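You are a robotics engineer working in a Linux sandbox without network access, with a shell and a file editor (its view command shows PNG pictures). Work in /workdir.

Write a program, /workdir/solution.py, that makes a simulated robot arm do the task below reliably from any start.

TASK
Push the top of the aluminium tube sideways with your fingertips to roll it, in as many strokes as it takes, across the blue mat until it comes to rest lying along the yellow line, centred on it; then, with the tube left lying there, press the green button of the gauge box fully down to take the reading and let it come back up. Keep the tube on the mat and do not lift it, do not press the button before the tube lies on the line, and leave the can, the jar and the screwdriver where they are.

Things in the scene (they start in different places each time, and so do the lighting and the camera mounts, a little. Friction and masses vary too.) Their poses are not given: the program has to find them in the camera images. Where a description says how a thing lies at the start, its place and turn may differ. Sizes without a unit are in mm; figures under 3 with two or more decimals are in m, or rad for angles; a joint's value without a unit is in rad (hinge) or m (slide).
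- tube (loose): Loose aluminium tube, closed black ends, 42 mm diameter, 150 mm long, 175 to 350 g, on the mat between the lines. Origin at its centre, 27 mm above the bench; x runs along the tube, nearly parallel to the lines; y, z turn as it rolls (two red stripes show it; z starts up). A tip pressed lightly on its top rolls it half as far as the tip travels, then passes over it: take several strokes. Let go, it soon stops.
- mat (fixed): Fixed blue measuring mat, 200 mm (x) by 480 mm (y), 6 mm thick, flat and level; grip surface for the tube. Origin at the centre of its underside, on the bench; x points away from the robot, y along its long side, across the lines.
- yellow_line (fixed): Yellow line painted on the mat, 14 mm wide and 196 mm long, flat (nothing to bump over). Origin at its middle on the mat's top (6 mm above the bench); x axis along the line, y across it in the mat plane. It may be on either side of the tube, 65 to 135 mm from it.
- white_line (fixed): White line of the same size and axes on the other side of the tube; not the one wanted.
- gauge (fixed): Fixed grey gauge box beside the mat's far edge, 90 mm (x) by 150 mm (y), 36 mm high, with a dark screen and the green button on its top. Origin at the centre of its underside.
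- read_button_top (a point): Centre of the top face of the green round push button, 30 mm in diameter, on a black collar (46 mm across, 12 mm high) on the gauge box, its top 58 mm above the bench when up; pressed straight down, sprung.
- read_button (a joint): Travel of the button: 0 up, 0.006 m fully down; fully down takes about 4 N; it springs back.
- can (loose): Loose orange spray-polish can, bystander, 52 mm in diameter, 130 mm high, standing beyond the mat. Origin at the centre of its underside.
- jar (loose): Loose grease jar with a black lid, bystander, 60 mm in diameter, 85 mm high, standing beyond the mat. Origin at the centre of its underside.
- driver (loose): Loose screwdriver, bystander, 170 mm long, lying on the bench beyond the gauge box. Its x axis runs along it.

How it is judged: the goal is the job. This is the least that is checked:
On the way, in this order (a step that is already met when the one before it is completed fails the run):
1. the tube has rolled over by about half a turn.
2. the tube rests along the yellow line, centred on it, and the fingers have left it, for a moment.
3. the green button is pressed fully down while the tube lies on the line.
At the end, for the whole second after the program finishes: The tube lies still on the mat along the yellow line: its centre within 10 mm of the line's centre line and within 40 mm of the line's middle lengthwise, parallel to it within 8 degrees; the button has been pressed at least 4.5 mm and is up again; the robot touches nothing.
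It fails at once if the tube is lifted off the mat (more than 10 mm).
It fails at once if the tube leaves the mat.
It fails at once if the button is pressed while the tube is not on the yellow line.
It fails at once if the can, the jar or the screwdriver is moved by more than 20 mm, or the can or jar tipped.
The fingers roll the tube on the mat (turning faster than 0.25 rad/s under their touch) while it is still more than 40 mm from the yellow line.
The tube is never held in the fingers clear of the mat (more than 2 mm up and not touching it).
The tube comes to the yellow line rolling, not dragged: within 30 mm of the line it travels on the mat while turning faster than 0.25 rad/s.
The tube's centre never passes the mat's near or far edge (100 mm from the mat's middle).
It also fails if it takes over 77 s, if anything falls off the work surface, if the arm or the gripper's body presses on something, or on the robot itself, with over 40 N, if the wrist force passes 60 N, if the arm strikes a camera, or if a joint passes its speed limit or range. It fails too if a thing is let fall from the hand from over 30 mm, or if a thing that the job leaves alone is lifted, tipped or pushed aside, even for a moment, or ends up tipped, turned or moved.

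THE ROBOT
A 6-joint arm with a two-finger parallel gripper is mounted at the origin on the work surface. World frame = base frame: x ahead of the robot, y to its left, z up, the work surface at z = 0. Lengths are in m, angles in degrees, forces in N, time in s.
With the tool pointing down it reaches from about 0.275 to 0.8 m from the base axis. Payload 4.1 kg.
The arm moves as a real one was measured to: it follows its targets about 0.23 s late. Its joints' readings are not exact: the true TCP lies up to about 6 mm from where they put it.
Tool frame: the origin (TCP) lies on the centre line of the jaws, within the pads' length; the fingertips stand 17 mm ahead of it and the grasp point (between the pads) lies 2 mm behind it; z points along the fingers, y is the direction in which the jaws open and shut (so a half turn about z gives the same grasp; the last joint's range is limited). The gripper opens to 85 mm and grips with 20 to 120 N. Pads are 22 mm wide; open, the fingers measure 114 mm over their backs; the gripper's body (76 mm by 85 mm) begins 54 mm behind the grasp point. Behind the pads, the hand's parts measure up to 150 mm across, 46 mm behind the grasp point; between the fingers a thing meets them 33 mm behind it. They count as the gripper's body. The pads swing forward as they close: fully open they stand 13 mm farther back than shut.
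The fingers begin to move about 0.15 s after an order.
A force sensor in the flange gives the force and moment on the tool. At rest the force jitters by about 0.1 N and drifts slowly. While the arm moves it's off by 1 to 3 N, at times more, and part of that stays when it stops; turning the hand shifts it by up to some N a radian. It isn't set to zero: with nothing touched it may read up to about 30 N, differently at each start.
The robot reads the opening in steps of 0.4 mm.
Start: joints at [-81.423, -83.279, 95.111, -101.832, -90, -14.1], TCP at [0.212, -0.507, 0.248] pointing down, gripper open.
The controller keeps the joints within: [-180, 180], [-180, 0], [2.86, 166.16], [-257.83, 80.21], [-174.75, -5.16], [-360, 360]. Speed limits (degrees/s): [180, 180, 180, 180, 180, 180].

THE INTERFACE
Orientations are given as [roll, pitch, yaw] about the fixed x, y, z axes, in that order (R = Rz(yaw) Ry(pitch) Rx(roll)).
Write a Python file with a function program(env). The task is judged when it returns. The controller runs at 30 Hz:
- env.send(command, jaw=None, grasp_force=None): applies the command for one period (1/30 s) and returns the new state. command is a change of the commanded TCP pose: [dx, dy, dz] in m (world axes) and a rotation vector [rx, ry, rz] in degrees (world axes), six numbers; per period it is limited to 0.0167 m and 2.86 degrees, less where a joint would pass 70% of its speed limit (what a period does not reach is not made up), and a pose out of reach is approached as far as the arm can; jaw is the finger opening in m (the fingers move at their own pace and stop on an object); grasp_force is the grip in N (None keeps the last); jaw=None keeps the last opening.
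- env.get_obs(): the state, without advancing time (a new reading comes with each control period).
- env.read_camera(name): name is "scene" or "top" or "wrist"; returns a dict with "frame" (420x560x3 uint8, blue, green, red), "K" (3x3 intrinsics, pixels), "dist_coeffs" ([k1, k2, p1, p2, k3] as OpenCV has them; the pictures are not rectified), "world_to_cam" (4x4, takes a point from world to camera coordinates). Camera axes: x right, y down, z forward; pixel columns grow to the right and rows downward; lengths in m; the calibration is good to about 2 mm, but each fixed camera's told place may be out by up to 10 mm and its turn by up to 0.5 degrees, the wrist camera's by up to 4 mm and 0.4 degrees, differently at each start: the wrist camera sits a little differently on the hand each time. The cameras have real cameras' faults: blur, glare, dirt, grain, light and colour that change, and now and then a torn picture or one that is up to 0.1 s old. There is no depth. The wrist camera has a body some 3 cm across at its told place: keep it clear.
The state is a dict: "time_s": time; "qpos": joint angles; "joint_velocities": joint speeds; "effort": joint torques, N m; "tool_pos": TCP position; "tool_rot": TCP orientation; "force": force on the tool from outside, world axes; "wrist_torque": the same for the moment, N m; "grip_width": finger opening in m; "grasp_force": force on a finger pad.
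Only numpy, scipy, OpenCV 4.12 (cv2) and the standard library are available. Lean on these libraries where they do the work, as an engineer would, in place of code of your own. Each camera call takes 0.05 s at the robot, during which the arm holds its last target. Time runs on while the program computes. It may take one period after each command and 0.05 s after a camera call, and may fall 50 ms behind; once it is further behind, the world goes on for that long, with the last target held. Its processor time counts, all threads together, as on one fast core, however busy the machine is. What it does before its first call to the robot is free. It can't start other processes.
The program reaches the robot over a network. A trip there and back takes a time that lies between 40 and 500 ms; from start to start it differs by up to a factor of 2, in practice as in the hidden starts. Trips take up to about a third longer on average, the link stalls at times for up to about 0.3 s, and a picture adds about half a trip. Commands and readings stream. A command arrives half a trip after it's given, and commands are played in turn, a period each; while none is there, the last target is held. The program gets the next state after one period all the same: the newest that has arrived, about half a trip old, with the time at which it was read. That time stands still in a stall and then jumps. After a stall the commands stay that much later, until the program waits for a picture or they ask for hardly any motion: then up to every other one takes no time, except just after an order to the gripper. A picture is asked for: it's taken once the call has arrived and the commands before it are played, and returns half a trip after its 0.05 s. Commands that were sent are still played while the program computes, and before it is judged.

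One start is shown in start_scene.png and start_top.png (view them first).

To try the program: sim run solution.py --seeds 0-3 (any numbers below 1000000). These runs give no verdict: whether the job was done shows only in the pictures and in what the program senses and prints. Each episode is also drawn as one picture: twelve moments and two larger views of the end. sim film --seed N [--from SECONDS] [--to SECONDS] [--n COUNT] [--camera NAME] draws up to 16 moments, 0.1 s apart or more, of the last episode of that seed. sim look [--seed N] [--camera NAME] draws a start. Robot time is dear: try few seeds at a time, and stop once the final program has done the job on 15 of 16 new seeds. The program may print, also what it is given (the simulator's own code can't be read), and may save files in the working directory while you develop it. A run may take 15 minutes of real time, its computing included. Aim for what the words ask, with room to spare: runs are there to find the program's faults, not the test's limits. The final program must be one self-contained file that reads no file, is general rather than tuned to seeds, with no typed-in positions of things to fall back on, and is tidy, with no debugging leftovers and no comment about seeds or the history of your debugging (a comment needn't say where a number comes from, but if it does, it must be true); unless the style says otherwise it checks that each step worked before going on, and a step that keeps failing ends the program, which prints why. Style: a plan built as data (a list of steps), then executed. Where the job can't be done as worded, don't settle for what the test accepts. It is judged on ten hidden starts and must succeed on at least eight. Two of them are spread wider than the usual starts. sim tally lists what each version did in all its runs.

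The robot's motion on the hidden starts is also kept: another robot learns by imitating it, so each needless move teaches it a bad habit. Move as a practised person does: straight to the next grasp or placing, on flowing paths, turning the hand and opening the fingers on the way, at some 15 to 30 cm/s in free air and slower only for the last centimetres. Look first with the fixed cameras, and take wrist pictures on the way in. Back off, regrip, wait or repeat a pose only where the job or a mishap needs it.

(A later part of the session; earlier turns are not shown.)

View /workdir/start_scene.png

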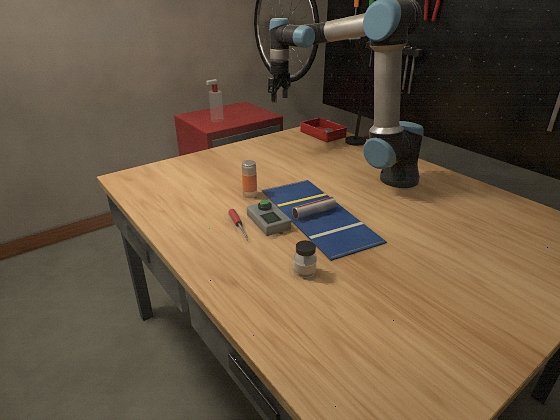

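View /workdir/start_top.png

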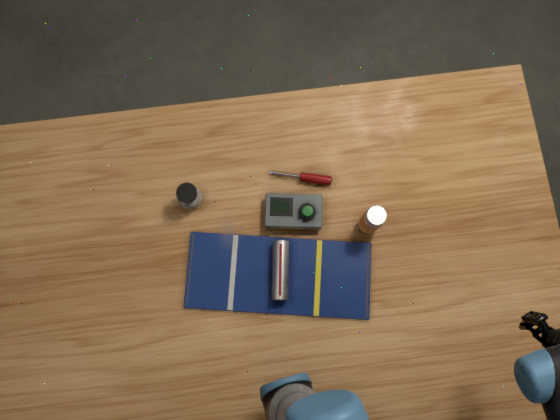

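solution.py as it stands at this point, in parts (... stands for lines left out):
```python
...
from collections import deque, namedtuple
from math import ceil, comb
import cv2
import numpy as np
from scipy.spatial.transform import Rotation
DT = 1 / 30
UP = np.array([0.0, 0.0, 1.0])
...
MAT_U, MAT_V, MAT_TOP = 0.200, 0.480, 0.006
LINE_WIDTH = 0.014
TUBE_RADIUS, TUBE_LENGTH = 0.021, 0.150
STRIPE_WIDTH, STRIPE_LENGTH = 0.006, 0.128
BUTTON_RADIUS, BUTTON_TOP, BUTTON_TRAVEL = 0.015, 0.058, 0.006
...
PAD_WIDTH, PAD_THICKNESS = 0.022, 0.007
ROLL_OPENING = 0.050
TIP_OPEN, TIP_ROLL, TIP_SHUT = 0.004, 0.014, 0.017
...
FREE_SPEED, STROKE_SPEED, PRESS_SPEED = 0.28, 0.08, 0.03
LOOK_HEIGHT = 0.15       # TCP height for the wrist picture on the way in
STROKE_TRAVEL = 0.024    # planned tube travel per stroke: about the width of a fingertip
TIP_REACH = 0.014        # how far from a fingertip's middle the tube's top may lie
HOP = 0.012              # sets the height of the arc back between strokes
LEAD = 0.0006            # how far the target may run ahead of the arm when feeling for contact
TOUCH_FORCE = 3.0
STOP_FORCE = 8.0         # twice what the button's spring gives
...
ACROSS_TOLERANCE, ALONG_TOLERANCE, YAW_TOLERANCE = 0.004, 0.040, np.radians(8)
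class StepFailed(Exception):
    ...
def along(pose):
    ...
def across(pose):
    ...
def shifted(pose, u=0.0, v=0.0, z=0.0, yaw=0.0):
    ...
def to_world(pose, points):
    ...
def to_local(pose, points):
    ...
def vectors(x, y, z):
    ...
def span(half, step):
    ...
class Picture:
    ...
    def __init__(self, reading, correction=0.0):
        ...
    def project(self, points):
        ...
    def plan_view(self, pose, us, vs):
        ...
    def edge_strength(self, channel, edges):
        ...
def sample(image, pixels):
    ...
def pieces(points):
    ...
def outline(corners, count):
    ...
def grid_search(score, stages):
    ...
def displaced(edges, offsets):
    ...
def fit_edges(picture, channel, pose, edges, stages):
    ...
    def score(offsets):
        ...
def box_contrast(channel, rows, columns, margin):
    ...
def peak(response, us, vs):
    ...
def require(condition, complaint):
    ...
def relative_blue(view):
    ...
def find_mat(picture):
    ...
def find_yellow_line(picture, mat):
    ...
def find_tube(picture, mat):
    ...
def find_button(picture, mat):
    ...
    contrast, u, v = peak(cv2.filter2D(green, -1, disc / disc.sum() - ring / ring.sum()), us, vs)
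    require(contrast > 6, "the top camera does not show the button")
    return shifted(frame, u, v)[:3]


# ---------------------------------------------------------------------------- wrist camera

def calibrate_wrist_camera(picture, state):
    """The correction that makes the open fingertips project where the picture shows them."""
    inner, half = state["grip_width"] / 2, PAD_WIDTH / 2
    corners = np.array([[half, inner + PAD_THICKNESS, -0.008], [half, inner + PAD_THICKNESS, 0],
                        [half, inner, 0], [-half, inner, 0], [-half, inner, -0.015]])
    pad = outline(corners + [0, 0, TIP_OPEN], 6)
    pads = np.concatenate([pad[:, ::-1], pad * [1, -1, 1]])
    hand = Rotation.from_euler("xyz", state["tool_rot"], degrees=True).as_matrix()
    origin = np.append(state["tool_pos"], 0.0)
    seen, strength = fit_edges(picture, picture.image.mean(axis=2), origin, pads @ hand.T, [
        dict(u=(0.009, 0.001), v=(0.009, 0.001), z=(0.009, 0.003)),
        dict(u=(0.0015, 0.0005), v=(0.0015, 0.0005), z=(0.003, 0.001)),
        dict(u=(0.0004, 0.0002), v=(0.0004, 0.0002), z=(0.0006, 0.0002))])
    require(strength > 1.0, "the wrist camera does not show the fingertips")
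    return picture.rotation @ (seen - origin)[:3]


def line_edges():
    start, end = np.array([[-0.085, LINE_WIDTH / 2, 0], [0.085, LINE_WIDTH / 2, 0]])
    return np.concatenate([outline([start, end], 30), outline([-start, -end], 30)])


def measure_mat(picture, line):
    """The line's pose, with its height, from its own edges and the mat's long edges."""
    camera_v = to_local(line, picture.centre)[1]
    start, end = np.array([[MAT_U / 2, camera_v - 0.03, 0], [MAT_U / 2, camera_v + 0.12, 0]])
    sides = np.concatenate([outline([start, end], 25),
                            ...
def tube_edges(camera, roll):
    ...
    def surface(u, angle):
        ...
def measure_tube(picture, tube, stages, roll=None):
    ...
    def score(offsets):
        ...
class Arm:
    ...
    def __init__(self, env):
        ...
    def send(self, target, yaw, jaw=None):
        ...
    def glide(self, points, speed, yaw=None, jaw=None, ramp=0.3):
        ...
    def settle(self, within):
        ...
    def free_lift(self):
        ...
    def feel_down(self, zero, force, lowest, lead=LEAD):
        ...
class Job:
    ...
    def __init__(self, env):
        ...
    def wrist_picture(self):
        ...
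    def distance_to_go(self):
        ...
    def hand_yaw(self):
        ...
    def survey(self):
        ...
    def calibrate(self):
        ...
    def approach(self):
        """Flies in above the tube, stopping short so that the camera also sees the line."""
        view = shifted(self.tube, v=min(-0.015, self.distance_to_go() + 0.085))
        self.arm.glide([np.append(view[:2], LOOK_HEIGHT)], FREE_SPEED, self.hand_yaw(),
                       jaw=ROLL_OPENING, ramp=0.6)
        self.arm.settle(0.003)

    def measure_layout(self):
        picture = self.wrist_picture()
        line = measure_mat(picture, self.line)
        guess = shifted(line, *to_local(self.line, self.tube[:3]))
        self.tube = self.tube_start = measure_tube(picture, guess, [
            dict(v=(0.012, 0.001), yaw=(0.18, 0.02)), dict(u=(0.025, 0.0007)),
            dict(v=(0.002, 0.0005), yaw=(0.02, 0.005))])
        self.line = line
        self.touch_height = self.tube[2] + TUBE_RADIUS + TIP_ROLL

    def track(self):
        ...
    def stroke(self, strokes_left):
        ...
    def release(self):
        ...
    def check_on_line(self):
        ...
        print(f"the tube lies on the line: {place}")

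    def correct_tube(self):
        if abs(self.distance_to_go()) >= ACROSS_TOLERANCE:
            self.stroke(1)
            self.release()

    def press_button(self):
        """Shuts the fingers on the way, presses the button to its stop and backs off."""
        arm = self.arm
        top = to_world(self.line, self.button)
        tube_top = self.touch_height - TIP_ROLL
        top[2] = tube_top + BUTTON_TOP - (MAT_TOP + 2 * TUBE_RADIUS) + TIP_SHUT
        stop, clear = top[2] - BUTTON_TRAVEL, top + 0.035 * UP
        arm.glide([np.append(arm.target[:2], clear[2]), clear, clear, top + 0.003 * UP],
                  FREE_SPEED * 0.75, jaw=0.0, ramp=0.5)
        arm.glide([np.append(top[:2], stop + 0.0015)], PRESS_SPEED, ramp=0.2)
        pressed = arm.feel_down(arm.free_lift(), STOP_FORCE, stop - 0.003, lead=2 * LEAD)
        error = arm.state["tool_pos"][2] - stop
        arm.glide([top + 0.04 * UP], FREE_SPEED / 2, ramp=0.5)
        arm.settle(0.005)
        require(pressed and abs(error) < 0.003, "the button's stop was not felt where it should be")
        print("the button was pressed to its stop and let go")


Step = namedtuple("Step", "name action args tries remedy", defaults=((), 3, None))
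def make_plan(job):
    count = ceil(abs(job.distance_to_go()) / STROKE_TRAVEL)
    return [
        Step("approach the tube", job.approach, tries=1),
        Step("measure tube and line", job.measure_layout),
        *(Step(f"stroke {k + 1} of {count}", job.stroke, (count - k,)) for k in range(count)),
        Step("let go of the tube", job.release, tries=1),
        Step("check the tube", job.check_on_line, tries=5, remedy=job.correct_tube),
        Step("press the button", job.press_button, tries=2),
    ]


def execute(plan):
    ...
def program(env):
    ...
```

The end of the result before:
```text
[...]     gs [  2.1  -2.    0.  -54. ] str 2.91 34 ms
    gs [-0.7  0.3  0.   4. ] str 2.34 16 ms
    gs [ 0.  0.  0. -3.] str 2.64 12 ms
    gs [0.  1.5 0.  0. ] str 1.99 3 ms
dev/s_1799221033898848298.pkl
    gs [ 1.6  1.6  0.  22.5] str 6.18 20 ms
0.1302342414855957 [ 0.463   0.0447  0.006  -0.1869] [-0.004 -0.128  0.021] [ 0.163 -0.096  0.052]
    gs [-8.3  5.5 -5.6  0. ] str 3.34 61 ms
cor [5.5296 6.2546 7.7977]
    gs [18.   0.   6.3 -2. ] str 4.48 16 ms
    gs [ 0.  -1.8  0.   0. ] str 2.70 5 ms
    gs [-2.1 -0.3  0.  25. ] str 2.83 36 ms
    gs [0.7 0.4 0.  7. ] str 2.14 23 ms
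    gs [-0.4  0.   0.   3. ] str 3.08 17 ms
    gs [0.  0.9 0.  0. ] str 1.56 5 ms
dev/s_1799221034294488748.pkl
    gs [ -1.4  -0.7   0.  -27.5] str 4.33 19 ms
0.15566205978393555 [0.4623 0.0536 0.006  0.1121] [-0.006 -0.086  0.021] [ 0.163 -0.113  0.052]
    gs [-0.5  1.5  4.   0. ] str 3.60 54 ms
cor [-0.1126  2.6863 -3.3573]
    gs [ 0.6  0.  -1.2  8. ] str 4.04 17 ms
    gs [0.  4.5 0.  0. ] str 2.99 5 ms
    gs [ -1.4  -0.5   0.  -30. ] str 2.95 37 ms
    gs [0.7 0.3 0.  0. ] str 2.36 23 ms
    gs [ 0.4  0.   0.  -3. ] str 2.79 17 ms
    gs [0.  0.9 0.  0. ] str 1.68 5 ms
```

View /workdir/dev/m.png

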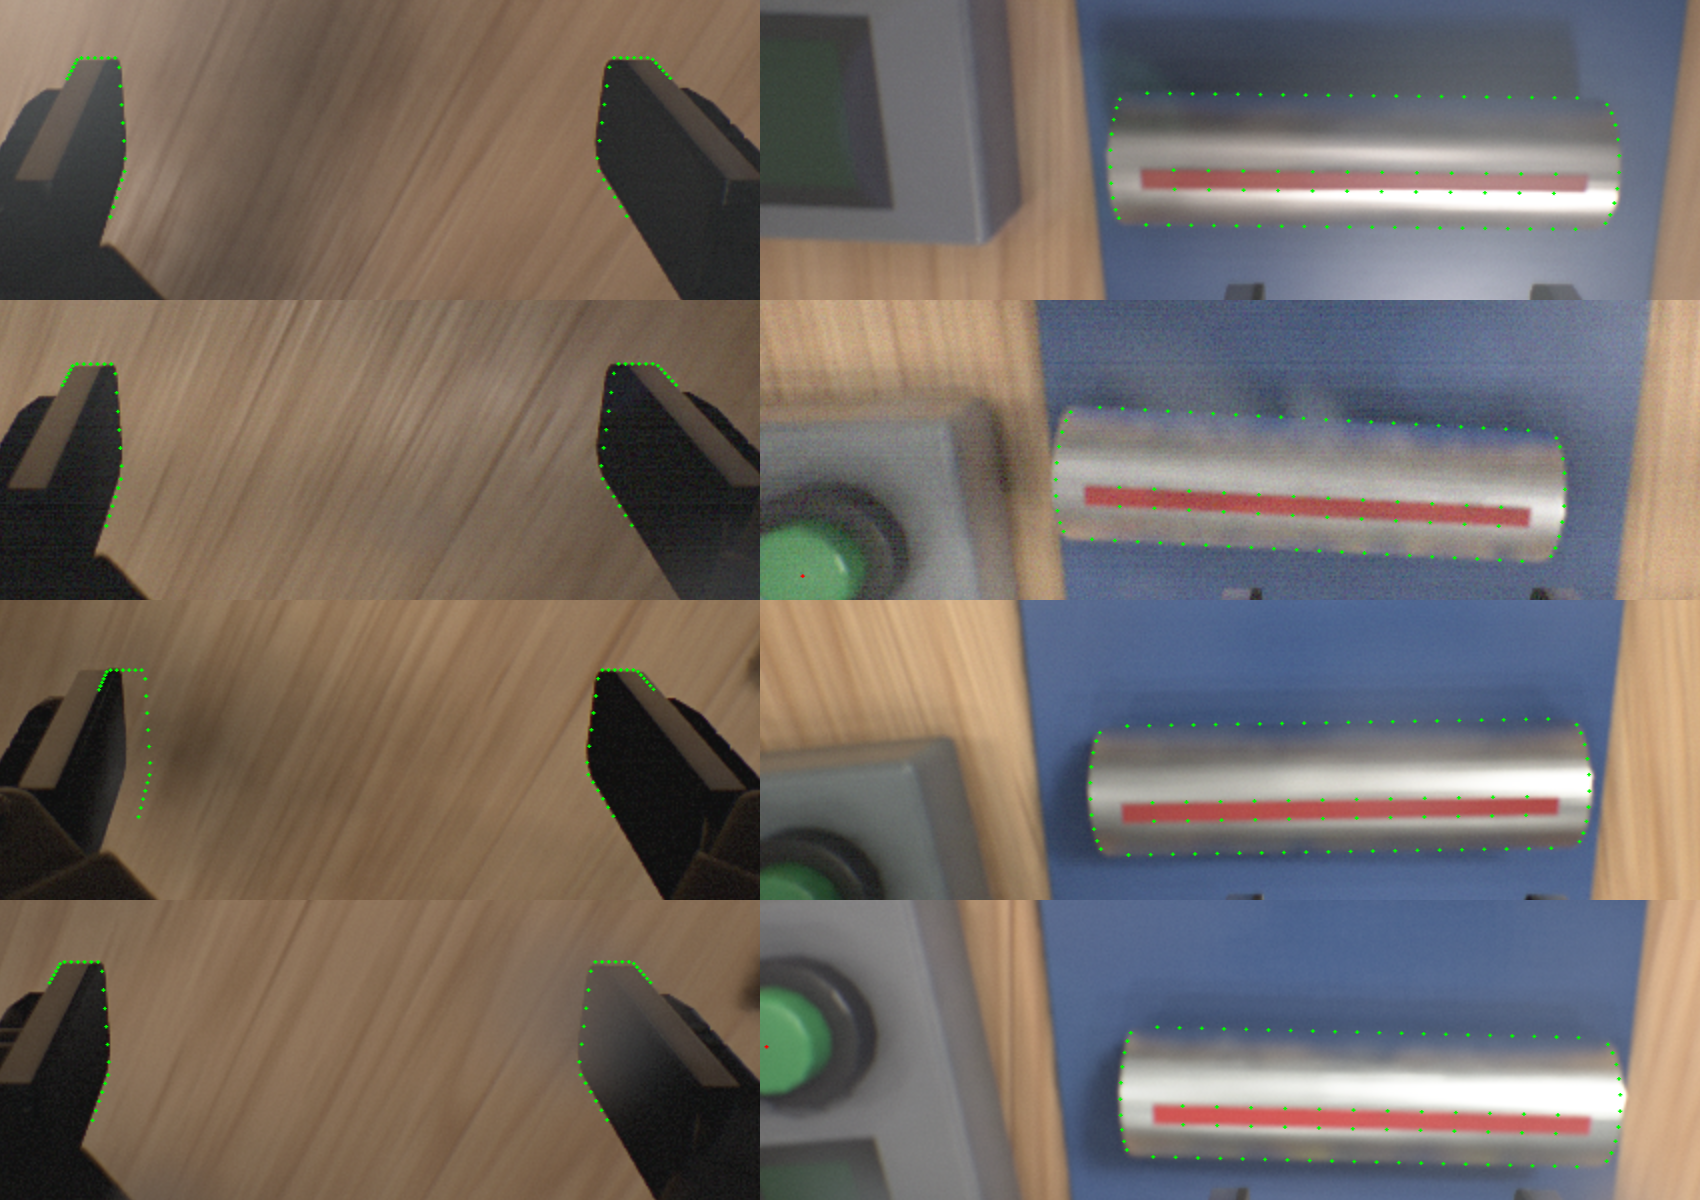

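```bash
cd /workdir; python3 - <<'E'
s=open('solution.py').read()
a=s.index("def calibrate_wrist_camera"); b=s.index("def line_edges")
s=s[:a]+'''def calibrate_wrist_camera(picture, state):
    """The correction that makes the open fingertips project where the picture shows them."""
    half, opening = PAD_WIDTH / 2, state["grip_width"]
    pad = outline(np.array([[half, PAD_THICKNESS, 0], [half, 0, 0], [-half, 0, 0], [-half, 0, -0.015]]), 8)
    hand = Rotation.from_euler("xyz", state["tool_rot"], degrees=True).as_matrix()
    told, seen = [], []
    for side in (1, -1):
        tip = state["tool_pos"] + hand @ [0, side * opening / 2, TIP_OPEN]
        edges = (pad * [1, side, 1])[:, ::-side] @ hand.T
        found, strength = fit_edges(picture, picture.image.mean(axis=2), np.append(tip, 0.0), edges, [
            dict(u=(0.012, 0.0005), v=(0.012, 0.0005)), dict(u=(0.0005, 0.0001), v=(0.0005, 0.0001))])
        require(strength > 1.0, "the wrist camera does not show the fingertips")
        told.append(tip)
        seen.append(found[:3])
    # The known opening fixes how far along their lines of sight the two tips are.
    scale = opening / np.linalg.norm(seen[0] - seen[1])
    shift = picture.centre + scale * (np.mean(seen, axis=0) - picture.centre) - np.mean(told, axis=0)
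    require(np.linalg.norm(shift) < 0.014, "the fingertips are not where the wrist camera should see them")
    return picture.rotation @ shift


'''+s[b:]
open('solution.py','w').write(s)
E
OMP_NUM_THREADS=1 python3 dev/off.py | grep -B2 cor
cat > dev/wrap.py <<'E'


import pickle as _pk, time as _tm
_program=program; _gs=grid_search; _log=[]; _pics=[]; _ev=[]
class _Env:
    def __init__(s,e): s.e=e; s.p=np.array(e.get_obs()['tool_pos'])
    def get_obs(s): return s.e.get_obs()
    def send(s,c,jaw=None,grasp_force=None):
        o=s.e.send(c,jaw=jaw,grasp_force=grasp_force); s.p=s.p+c[:3]
        _log.append(np.r_[o['time_s'],s.p,o['tool_pos'],o['force'],o['grip_width']]); return o
    def read_camera(s,n):
        r=s.e.read_camera(n); _pics.append(dict(r,obs=s.e.get_obs(),name=n)); return r
_str=[]
def grid_search(a,b):
    r=_gs(a,b); _str.append(round(float(r[1]),1)); return r
def _wrap(name):
    f=getattr(Job,name)
    def g(j,*a):
        before=None if j.tube is None else j.tube.copy(); lb=None if j.line is None else j.line.copy(); th=j.touch_height; n0=len(_log); _str.clear()
        try: return f(j,*a)
        finally:
            t=j.env.get_obs()['time_s']
            if name in('track','measure_layout'):
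                _ev.append((len(_pics)-1,j.correction,before,j.tube.copy(),j.line.copy(),j.tube_start))
                print('%.1f %s: vs guess %s rel line %s yaw %.1f line moved %s str %s'%(t,name,(to_local(before,j.tube[:3])*1e3).round(1),(to_local(j.line,j.tube[:3])*1e3).round(1)[:2],np.degrees(j.tube[3]-j.line[3]),(to_local(lb,j.line[:3])*1e3).round(1),_str))
            if name=='calibrate' and j.correction is not None: print('cor',(j.correction*1e3).round(1),_str)
            if name=='stroke':
                L=np.array(_log[n0:]); F=L[:,9]-np.percentile(L[:,9],15)
                print('%.1f    stroke: touch %+.2f  Fmax %.1f Fmid %.1f Fend %.1f'%(t,(j.touch_height-th)*1e3,F.max(),np.median(F[-20:-5]),F[-1]))
            if name=='press_button':
                L=np.array(_log[n0:]); print('%.1f press: lowest vs expected stop %.1f Fmax %.1f'%(t,(L[:,6].min()-(j.touch_height-TIP_ROLL+.004+TIP_SHUT))*1e3,(L[:,9]-np.median(L[:,9])).max()))
    setattr(Job,name,g)
for _n in('track','measure_layout','calibrate','stroke','press_button'): _wrap(_n)
def program(env):
    try: _program(_Env(env))
    finally:
        n=f'/workdir/dev/r_{_tm.time_ns()}.pkl'; print(n); _pk.dump((np.array(_log),_pics,_ev),open(n,'wb'))
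E
cat > dev/show.py <<'E'
import sys,pickle,glob;sys.path.insert(0,'.')
import solution as S, numpy as np, cv2
def draw(im,pic,E,col):
    for a,b in pic.project(E): cv2.circle(im,tuple(np.int32((a+b)/2*16)),16,col,-1,cv2.LINE_AA,4)
ims=[]
for f in sys.argv[1:]:
    L,P,ev=pickle.load(open(f,'rb'))
    for k,cor,before,t,l,t0 in ev:
        p=S.Picture(P[k],cor); im=P[k]['frame'].copy(); roll=S.to_local(t0,t[:3])[1]/S.TUBE_RADIUS
        draw(im,p,S.to_world(t,np.hstack(S.tube_edges(S.to_local(t,p.centre)[None],np.array([roll])))[0]),(0,200,0)); draw(im,p,S.to_world(l,S.line_edges()),(255,0,255)); ims.append(im)
while len(ims)%3: ims.append(ims[0]*0)
cv2.imwrite('dev/m.png',np.vstack([np.hstack(ims[i:i+3]) for i in range(0,len(ims),3)]))
E
cat solution.py dev/wrap.py > dev/t.py; sim run dev/t.py --seeds 0,9; python3 dev/show.py $(ls dev/r_* | tail -2)
```

View /workdir/dev/m.png

```text
    gs [-5.3  0.9  0.   0. ] str 4.33 29 ms
    gs [-3.1  1.8  0.   0. ] str 5.08 28 ms
cor [ 2.9632  1.7576 -3.1501]
--
    gs [-6.   1.8  0.   0. ] str 4.15 26 ms
    gs [-2.9  3.5  0.   0. ] str 5.63 24 ms
cor [ 2.5227  2.4961 -4.6244]
--
    gs [-5.2  3.6  0.   0. ] str 4.36 31 ms
    gs [-3.8  3.7  0.   0. ] str 3.72 31 ms
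cor [ 2.5317  4.2875 -0.769 ]
--
    gs [-3.   3.2  0.   0. ] str 2.79 25 ms
    gs [-0.5  3.8  0.   0. ] str 5.49 26 ms
cor [-0.0636  2.6577 -3.1207]
seed 0: ran (18.13 s)
  peaks (forces smoothed over 0.04 s; joint_speed as a share of its limit): {'wrist_N': 20.81, 'joint_speed': 0.3}
  printed:
    cor [ 2.5  3.9 -2.8] [4.6, 7.3]
    3.3 measure_layout: vs guess [-3.7 -3.7  0.3] rel line [-11.4  89.7] yaw 2.9 line moved [-1.1 -4.2  0.3] str [4.2, 5.9, 3.4]
    4.8 track: vs guess [-0.   0.4  0. ] rel line [-11.4  90.1] yaw 3.1 line moved [0. 0. 0.] str [2.9]
    5.7    stroke: touch +2.47  Fmax 20.4 Fmid 17.9 Fend 18.2
    6.9 track: vs guess [0.7 0.7 0. ] rel line [-9.5 68.3] yaw 2.7 line moved [0. 0. 0.] str [2.7, 4.0]
    7.8    stroke: touch +0.23  Fmax 17.6 Fmid 14.0 Fend 13.7
    8.9 track: vs guess [0.7 0.3 0. ] rel line [-7.8 45.9] yaw 2.3 line moved [0. 0. 0.] str [1.2, 4.3]
    9.9    stroke: touch +0.11  Fmax 13.5 Fmid 12.4 Fend 12.5
    11.1 track: vs guess [-0.   1.4  0. ] rel line [-6.9 24.3] yaw 2.3 line moved [0. 0. 0.] str [2.7]
    12.4    stroke: touch +0.10  Fmax 12.1 Fmid 10.2 Fend 0.7
    13.3 track: vs guess [0.7 0.4 0. ] rel line [-5.3  0.7] yaw 2.5 line moved [0. 0. 0.] str [3.1]
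    the tube lies on the line: +0.7 mm across, -5.3 mm along, +2.5 degrees
    the button was pressed to its stop and let go
    16.8 press: lowest vs expected stop 1.3 Fmax 14.9
    /workdir/dev/r_1799221328903692980.pkl
seed 9: ran (21.48 s)
  peaks (forces smoothed over 0.04 s; joint_speed as a share of its limit): {'wrist_N': 27.13, 'joint_speed': 0.23}
  printed:
    cor [ 3.   1.8 -3.2] [4.3, 5.1]
    3.7 measure_layout: vs guess [-7.8 -5.3 -0.3] rel line [   7.4 -102.8] yaw -1.2 line moved [-10.6  -3.6  -0.3] str [4.2, 2.4, 2.1]
    5.2 track: vs guess [-0.   0.4  0. ] rel line [   7.4 -102.4] yaw -1.2 line moved [0. 0. 0.] str [1.4]
    6.0    stroke: touch +3.54  Fmax 26.9 Fmid 24.3 Fend 17.3
    7.1 track: vs guess [0. 0. 0.] rel line [  7.8 -81.9] yaw -1.2 line moved [0. 0. 0.] str [0.6]
    7.1    stroke: touch +0.00  Fmax 16.3 Fmid 0.4 Fend 1.7
    stroke 2 of 5, try 1: the wrist camera does not show the tube where it should be
    7.9 track: vs guess [-0.   1.4  0. ] rel line [  7.9 -81.7] yaw 0.7 line moved [-0.   1.2  0. ] str [0.6, 1.8]
    8.8    stroke: touch +0.57  Fmax 11.9 Fmid 11.1 Fend 8.0
    9.8 track: vs guess [-0.7 -2.8  0. ] rel line [  6.9 -64.1] yaw -1.2 line moved [0. 0. 0.] str [0.9, 1.5]
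    10.7    stroke: touch +0.33  Fmax 8.6 Fmid 8.3 Fend 5.1
    11.9 track: vs guess [0.7 0.4 0. ] rel line [  8.1 -42.3] yaw -1.2 line moved [0. 0. 0.] str [0.9, 0.7]
    13.0    stroke: touch -0.21  Fmax 10.3 Fmid 8.1 Fend 10.2
    14.1 track: vs guess [-0.  -0.3  0. ] rel line [  8.5 -21.5] yaw -0.3 line moved [0. 0. 0.] str [1.3]
    15.3    stroke: touch +0.19  Fmax 9.8 Fmid 7.6 Fend 2.7
    16.2 track: vs guess [ 0.7 -1.7  0. ] rel line [ 9.4 -1.7] yaw -1.4 line moved [0. 0. 0.] str [1.3]
    the tube lies on the line: -1.7 mm across, +9.4 mm along, -1.4 degrees
    the button was pressed to its stop and let go
    20.1 press: lowest vs expected stop 1.2 Fmax 12.3
    /workdir/dev/r_1799221335048749523.pkl
seed 0 drawn, picture: /workdir/pics/film_9_0.png
seed 9 drawn, picture: /workdir/pics/film_9_9.png
2 run
```

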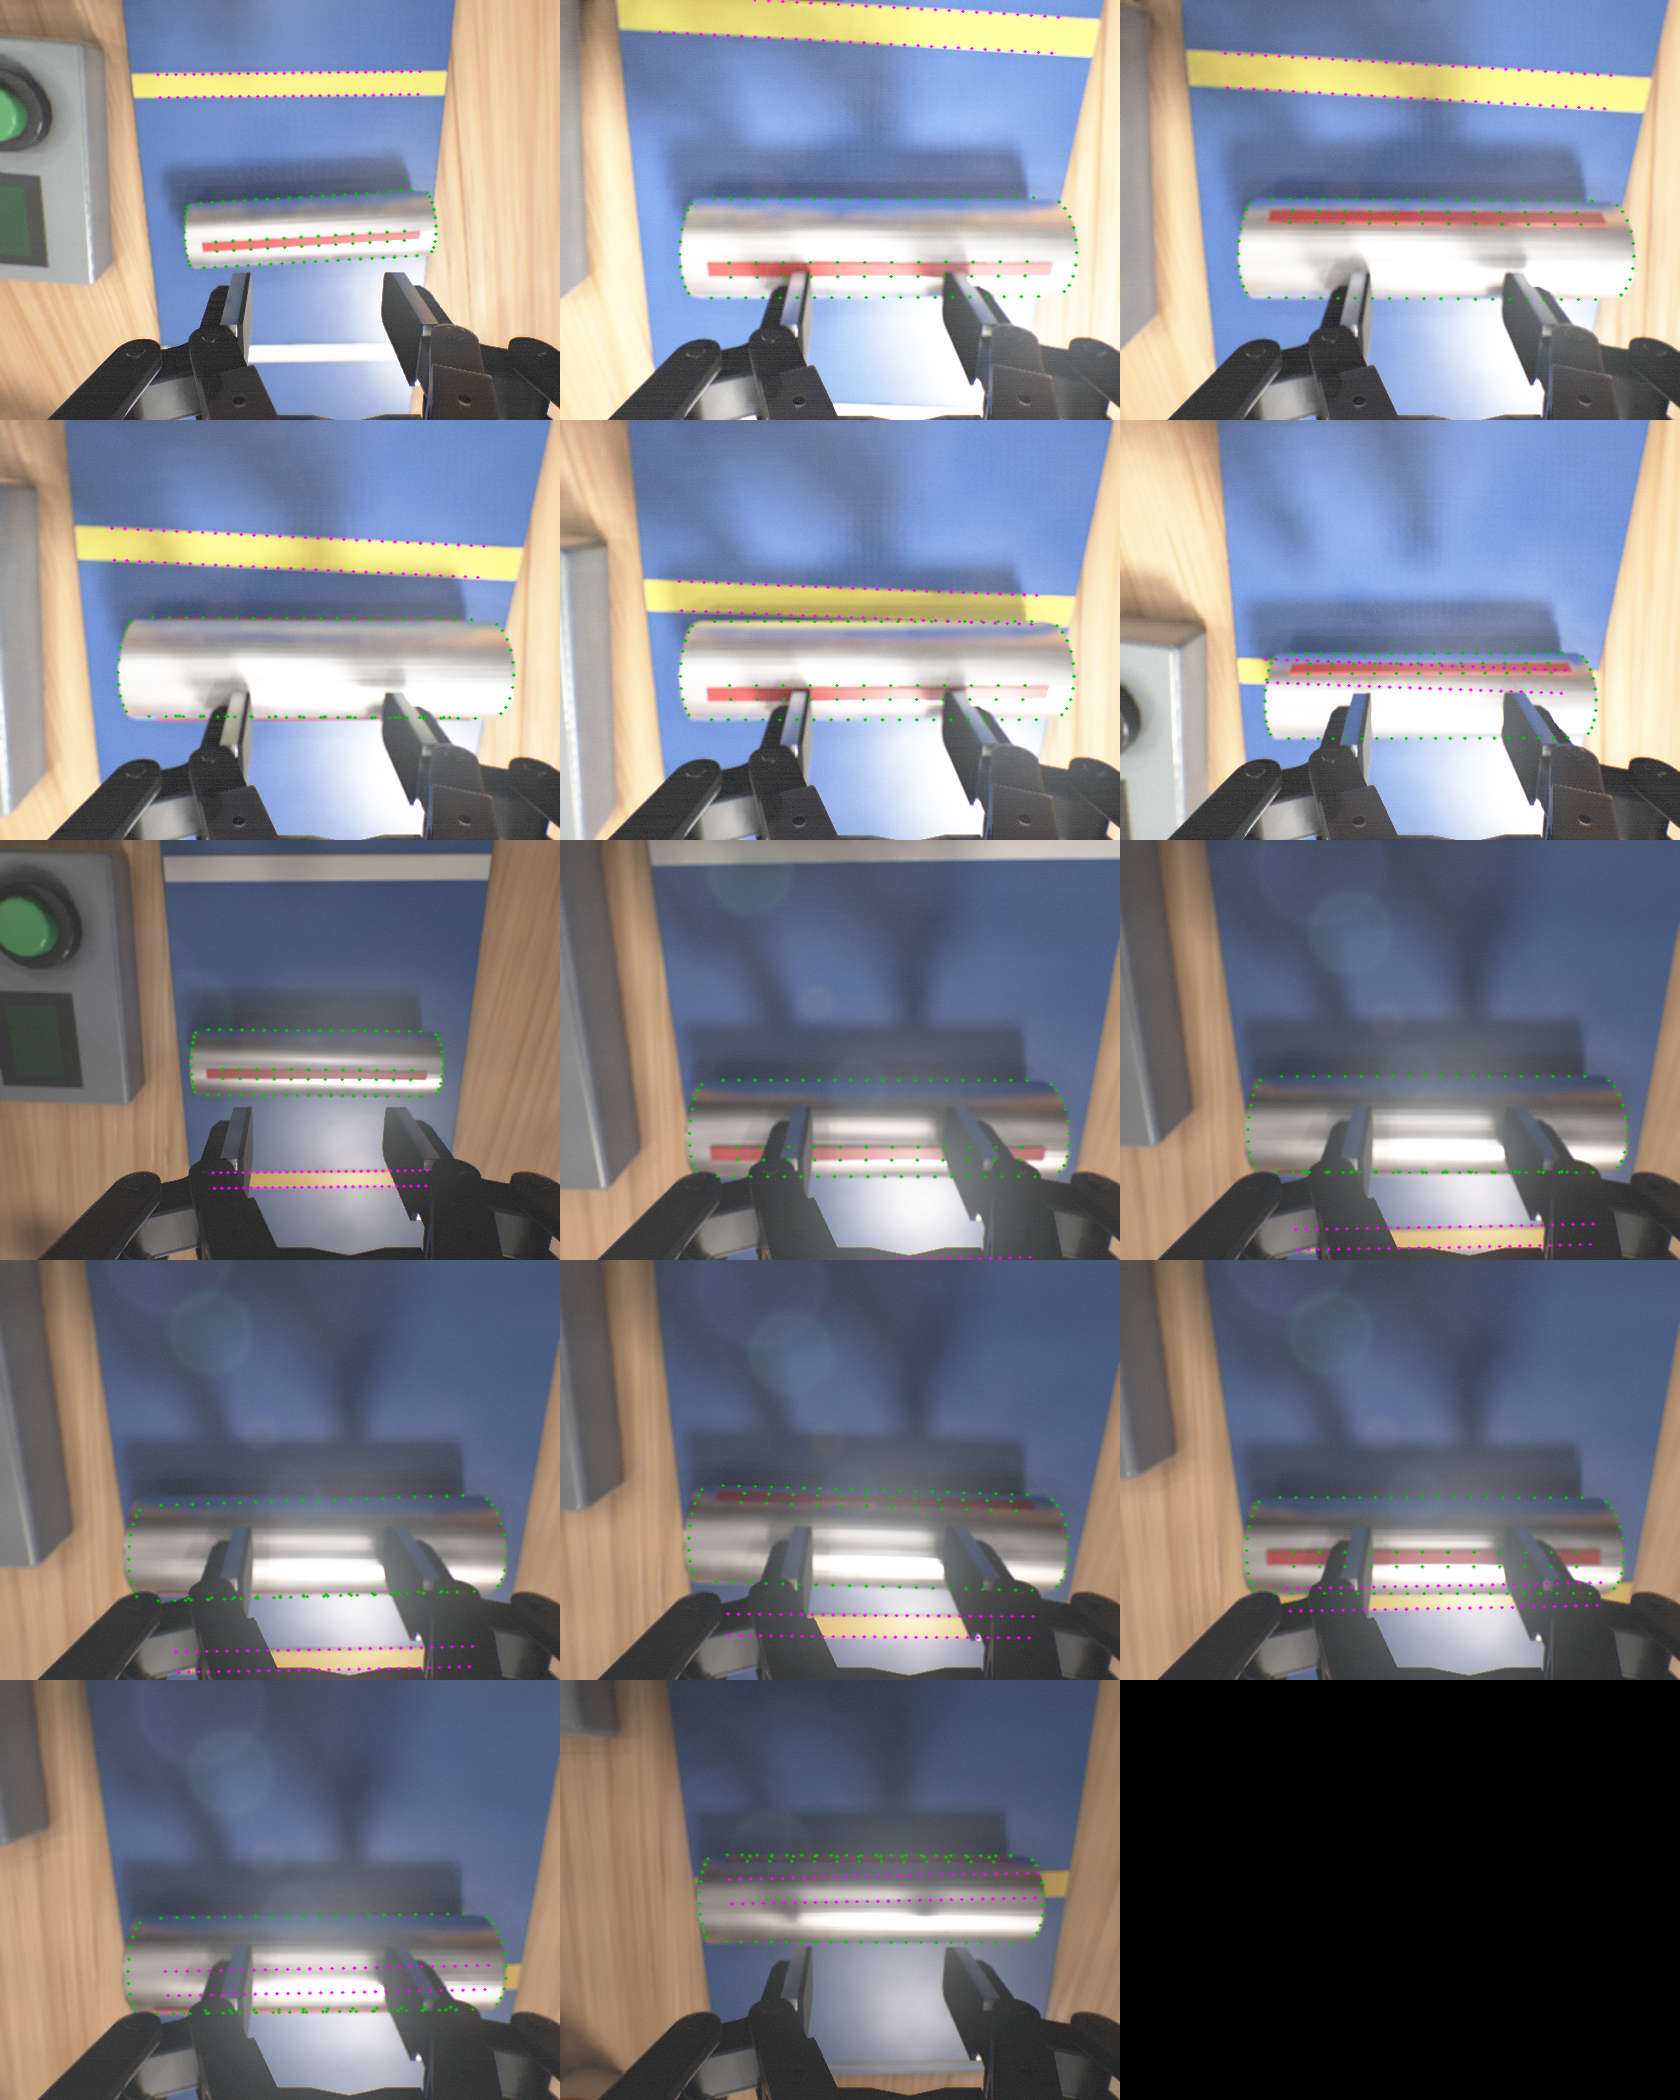

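```bash
cd /workdir; python3 -c "
import pickle,glob,numpy as np
np.set_printoptions(suppress=True,linewidth=200,precision=2,threshold=100000)
L,P,ev=pickle.load(open(sorted(glob.glob('dev/r_*'))[-1],'rb'))
L[:,1:7]*=1000;L[:,10]*=1000;L[:,7:10]-=L[110,7:10]
print(L[(L[:,0]>10.6)&(L[:,0]<13.8)][::2][:,[0,2,3,5,6,8,9]]); print(L[L[:,0]>16.2][::2])
"
```

View /workdir/pics/film_9_9.png

```text
[[ 10.63 126.05  65.54 107.09  66.15  -0.59   7.06]
 [ 10.7  126.81  65.54 111.9   66.14   0.22   5.73]
 [ 10.77 126.86  65.59 116.39  66.03   0.08   4.32]
 [ 10.83 126.82  66.4  120.09  65.93   0.75   1.83]
 [ 10.9  126.12  68.91 122.69  65.78   0.09   0.7 ]
 [ 10.97 123.22  72.2  124.37  65.72   0.24   0.01]
 [ 11.03 118.49  74.22 125.32  66.12   0.17  -0.78]
 [ 11.1  113.29  74.67 125.41  67.28   0.63  -0.18]
 [ 11.17 108.19  73.61 124.37  69.12   0.61   0.09]
 [ 11.23 104.11  70.9  122.02  70.99   0.52  -0.47]
 [ 11.3  102.44  67.73 118.59  72.33   0.45  -0.03]
 [ 11.37 102.23  66.13 114.58  72.74  -0.26   0.07]
 [ 11.43 102.22  65.84 110.63  71.99   0.26   0.15]
 [ 11.5  102.22  65.84 107.54  70.49  -0.47   0.12]
 [ 11.57 102.22  65.84 105.4   68.89  -0.43  -0.33]
 [ 11.63 102.22  65.84 104.08  67.73  -0.22  -0.58]
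 [ 11.7  102.22  65.84 103.3   66.97   0.05  -0.53]
 [ 11.93 102.22  65.69 102.34  66.13  -0.31   1.45]
 [ 11.99 102.22  65.5  102.28  66.07  -0.35   2.01]
 [ 12.06 102.22  65.47 102.22  66.05  -0.39   2.05]
 [ 12.12 102.22  65.43 102.2   65.99  -0.34   2.91]
 [ 12.19 102.22  65.35 102.17  65.93  -0.46   3.78]
 [ 12.26 102.5   65.35 102.18  65.89  -0.68   4.32]
 [ 12.32 104.13  65.35 102.15  65.84  -0.57   4.91]
 [ 12.39 107.77  65.35 102.2   65.82  -0.34   5.39]
 [ 12.46 112.76  65.34 102.42  65.8   -0.7    5.86]
 [ 12.53 118.03  65.34 103.22  65.8   -1.42   6.41]
 [ 12.59 123.29  65.34 105.12  65.87  -1.04   7.92]
 [ 12.66 128.56  65.34 108.14  65.95  -0.99   9.12]
 [ 12.72 133.83  65.34 112.02  66.04  -1.37   9.34]
 [ 12.79 138.82  65.33 116.46  66.06  -0.86   8.74]
 [ 12.86 142.46  65.33 121.25  66.07  -0.78   9.89]
 [ 12.93 144.09  65.33 126.22  66.07  -0.95  10.01]
 [ 12.99 144.37  65.33 131.09  66.08  -0.72  10.02]
 [ 13.06 144.37  65.61 135.43  66.09   0.3    9.3 ]
 [ 13.12 144.19  67.18 138.76  66.08  -0.21   8.29]
 [ 13.19 142.82  70.4  140.99  66.02  -0.59   6.79]
 [ 13.26 139.1   73.39 142.39  66.12  -0.51   3.14]
 [ 13.32 134.18  74.48 143.01  66.64  -0.2   -0.54]
 [ 13.39 129.22  73.57 142.68  67.99  -0.03  -0.61]
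 [ 13.46 125.43  70.69 141.17  69.93   0.65  -0.61]
 [ 13.53 124.03  67.48 138.43  71.56   0.86  -0.08]
 [ 13.59 123.86  65.91 134.91  72.22   0.65  -0.44]
 [ 13.66 123.86  65.63 131.41  71.61   0.2   -0.44]
 [ 13.72 123.86  65.63 128.6   70.16  -0.32  -0.38]
 [ 13.79 123.86  65.63 126.72  68.61   0.04  -0.22]]
[[ 16.21 539.98 166.52  91.15 540.   166.49  90.6   -0.61   0.04  -0.56  50.16]
 [ 16.27 540.03 166.47  91.73 539.99 166.5   90.83  -0.62   0.2   -0.19  50.16]
 [ 16.34 540.83 165.65  93.68 539.99 166.52  90.96  -0.6    0.01  -0.4   50.16]
 [ 16.41 543.86 162.52  96.45 539.99 166.5   91.1   -0.76   0.18  -0.58  49.38]
 [ 16.48 549.49 156.7   99.2  540.04 166.37  91.46  -0.38   0.48  -0.78  40.29]
 [ 16.54 557.27 148.67 101.67 540.54 165.88  92.43  -0.43  -0.01  -0.93  30.42]
 [ 16.61 566.32 139.33 103.73 542.11 164.31  94.02  -0.73   0.85  -0.94  20.54]
 [ 16.68 575.79 129.55 105.39 545.29 161.14  96.05  -0.93   1.24  -0.69  10.27]
 [ 16.74 585.31 119.72 106.72 550.23 156.18  98.26  -1.08   0.51  -0.13   0.79]
 [ 16.81 594.85 109.87 107.81 556.75 149.64 100.35  -0.41   0.6   -0.44   0.  ]
 [ 16.88 604.39 100.02 108.7  564.43 141.89 102.4   -0.72   0.21  -1.06   0.  ]
 [ 16.94 613.94  90.15 109.42 572.89 133.3  104.17  -0.67   0.28  -1.24   0.  ]
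 [ 17.01 623.5   80.28 109.99 581.76 124.22 105.66  -0.2   -0.34  -0.84   0.  ]
 [ 17.07 633.06  70.41 110.4  590.95 114.8  106.92  -0.49  -0.7   -0.8    0.  ]
 [ 17.14 642.63  60.53 110.66 600.29 105.2  107.98  -0.31   0.01  -0.26   0.  ]
 [ 17.21 652.19  50.66 110.74 609.74  95.5  108.88  -1.44   0.17   0.66   0.  ]
 [ 17.27 661.76  40.78 110.62 619.23  85.69 109.56  -0.93   0.26  -0.05   0.  ]
 [ 17.34 671.32  30.91 110.24 628.76  75.86 110.08  -0.5   -0.74  -0.93   0.  ]
 [ 17.41 680.87  21.04 109.51 638.31  66.01 110.41  -0.22  -0.94   0.17   0.  ]
 [ 17.48 690.39  11.21 108.2  647.87  56.15 110.59  -0.27   0.78   0.51   0.  ]
 [ 17.54 699.68   1.62 105.89 657.44  46.25 110.53  -0.57  -0.56  -0.46   0.  ]
 [ 17.61 707.77  -6.73 101.52 667.    36.39 110.2   -0.35  -0.16  -0.3    0.  ]
 [ 17.68 712.24 -11.35  93.97 676.55  26.54 109.47  -0.15  -0.62   0.05   0.  ]
 [ 17.74 713.02 -12.15  87.21 685.91  16.83 108.04  -0.23  -0.38   0.26   0.  ]
 [ 17.81 713.07 -12.2   83.59 694.54   7.84 105.35  -0.62  -0.36  -0.06   0.  ]
 [ 17.88 713.07 -12.21  82.31 701.39   0.55 101.     1.12  -0.03  -0.71   0.  ]
 [ 17.94 713.07 -12.21  82.12 705.95  -4.51  95.81   0.19  -0.49   0.38   0.  ]
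 [ 18.01 713.07 -12.21  81.85 708.8   -7.69  91.15  -0.04  -0.72  -0.39   0.  ]
 [ 18.07 713.07 -12.21  80.66 710.54  -9.6   87.71   0.07  -0.27  -0.5    0.  ]
 [ 18.14 713.07 -12.21  78.84 711.58 -10.72  85.39  -1.18  -0.13  -0.33   0.  ]
 [ 18.21 713.07 -12.21  76.96 712.2  -11.37  83.82  -0.61   0.04   0.22   0.  ]
 [ 18.27 713.07 -12.21  75.35 712.59 -11.75  82.48  -0.22  -0.03   0.3    0.  ]
 [ 18.34 713.07 -12.21  74.67 712.83 -11.95  81.04  -0.62   0.02   0.19   0.  ]
 [ 18.41 713.07 -12.21  74.62 712.92 -12.    79.46  -1.73   0.57   1.45  -0.  ]
 [ 18.48 713.07 -12.21  74.62 712.94 -12.03  77.97  -2.09   1.17   1.81  -0.  ]
 [ 18.54 713.07 -12.21  74.62 712.97 -12.06  76.8   -2.4    1.41   2.78  -0.  ]
 [ 18.61 713.07 -12.21  74.62 712.99 -12.05  76.    -2.58   1.64   2.95  -0.  ]
 [ 18.68 713.07 -12.21  74.58 713.   -12.04  75.54  -2.83   1.55   3.14  -0.  ]
 [ 18.74 713.07 -12.21  74.18 713.02 -12.05  75.27  -2.95   1.63   3.52  -0.  ]
 [ 18.81 713.07 -12.21  73.96 713.03 -12.06  75.1   -3.14   1.77   3.72  -0.  ]
 [ 18.88 713.07 -12.21  73.8  713.02 -12.06  74.94  -3.22   1.91   3.7   -0.  ]
 [ 18.94 713.07 -12.21  73.64 713.03 -12.05  74.77  -3.3    1.97   3.94  -0.  ]
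 [ 19.01 713.07 -12.21  73.44 713.03 -12.07  74.58  -4.15   1.84   5.67  -0.  ]
 [ 19.07 713.07 -12.21  73.36 713.06 -12.07  74.53  -4.79   1.69   7.24  -0.  ]
 [ 19.14 713.07 -12.21  73.3  713.07 -12.07  74.46  -5.94   1.61   8.87  -0.  ]
 [ 19.21 713.07 -12.21  73.28 713.08 -12.06  74.42  -6.71   2.05  10.31  -0.  ]
 [ 19.27 713.07 -12.21  73.67 713.1  -12.05  74.39  -7.26   2.12  11.42  -0.  ]
 [ 19.34 713.07 -12.21  75.21 713.1  -12.07  74.36  -7.66   2.22  12.29  -0.  ]
 [ 19.41 713.07 -12.21  78.67 713.1  -12.06  74.35  -7.63   1.99  11.94  -0.  ]
 [ 19.48 713.07 -12.21  84.38 713.06 -12.09  74.49  -6.03   1.9    8.71  -0.  ]
 [ 19.54 713.07 -12.21  91.99 713.   -12.06  74.89  -2.51   1.13   2.93  -0.  ]
 [ 19.61 713.07 -12.21 100.39 712.98 -12.06  76.54  -3.01   1.31   2.18  -0.  ]
 [ 19.68 713.07 -12.21 108.   712.96 -12.08  79.74  -1.25   1.15   0.33  -0.  ]
 [ 19.74 713.07 -12.21 113.71 713.03 -12.19  84.58  -0.09  -0.02   0.06  -0.  ]
 [ 19.81 713.07 -12.21 117.17 713.09 -12.26  90.69   0.35   0.96  -0.41   0.  ]
 [ 19.88 713.07 -12.21 118.71 713.18 -12.24  97.38  -0.25   0.09  -0.28   0.  ]
 [ 19.94 713.07 -12.21 119.1  713.24 -12.26 103.66  -0.41   0.13  -0.14   0.  ]
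 [ 20.01 713.07 -12.21 119.12 713.27 -12.27 108.92  -0.09  -0.14  -0.04   0.  ]
 [ 20.07 713.07 -12.21 119.12 713.25 -12.26 112.8    0.     0.08  -0.3    0.  ]]
```

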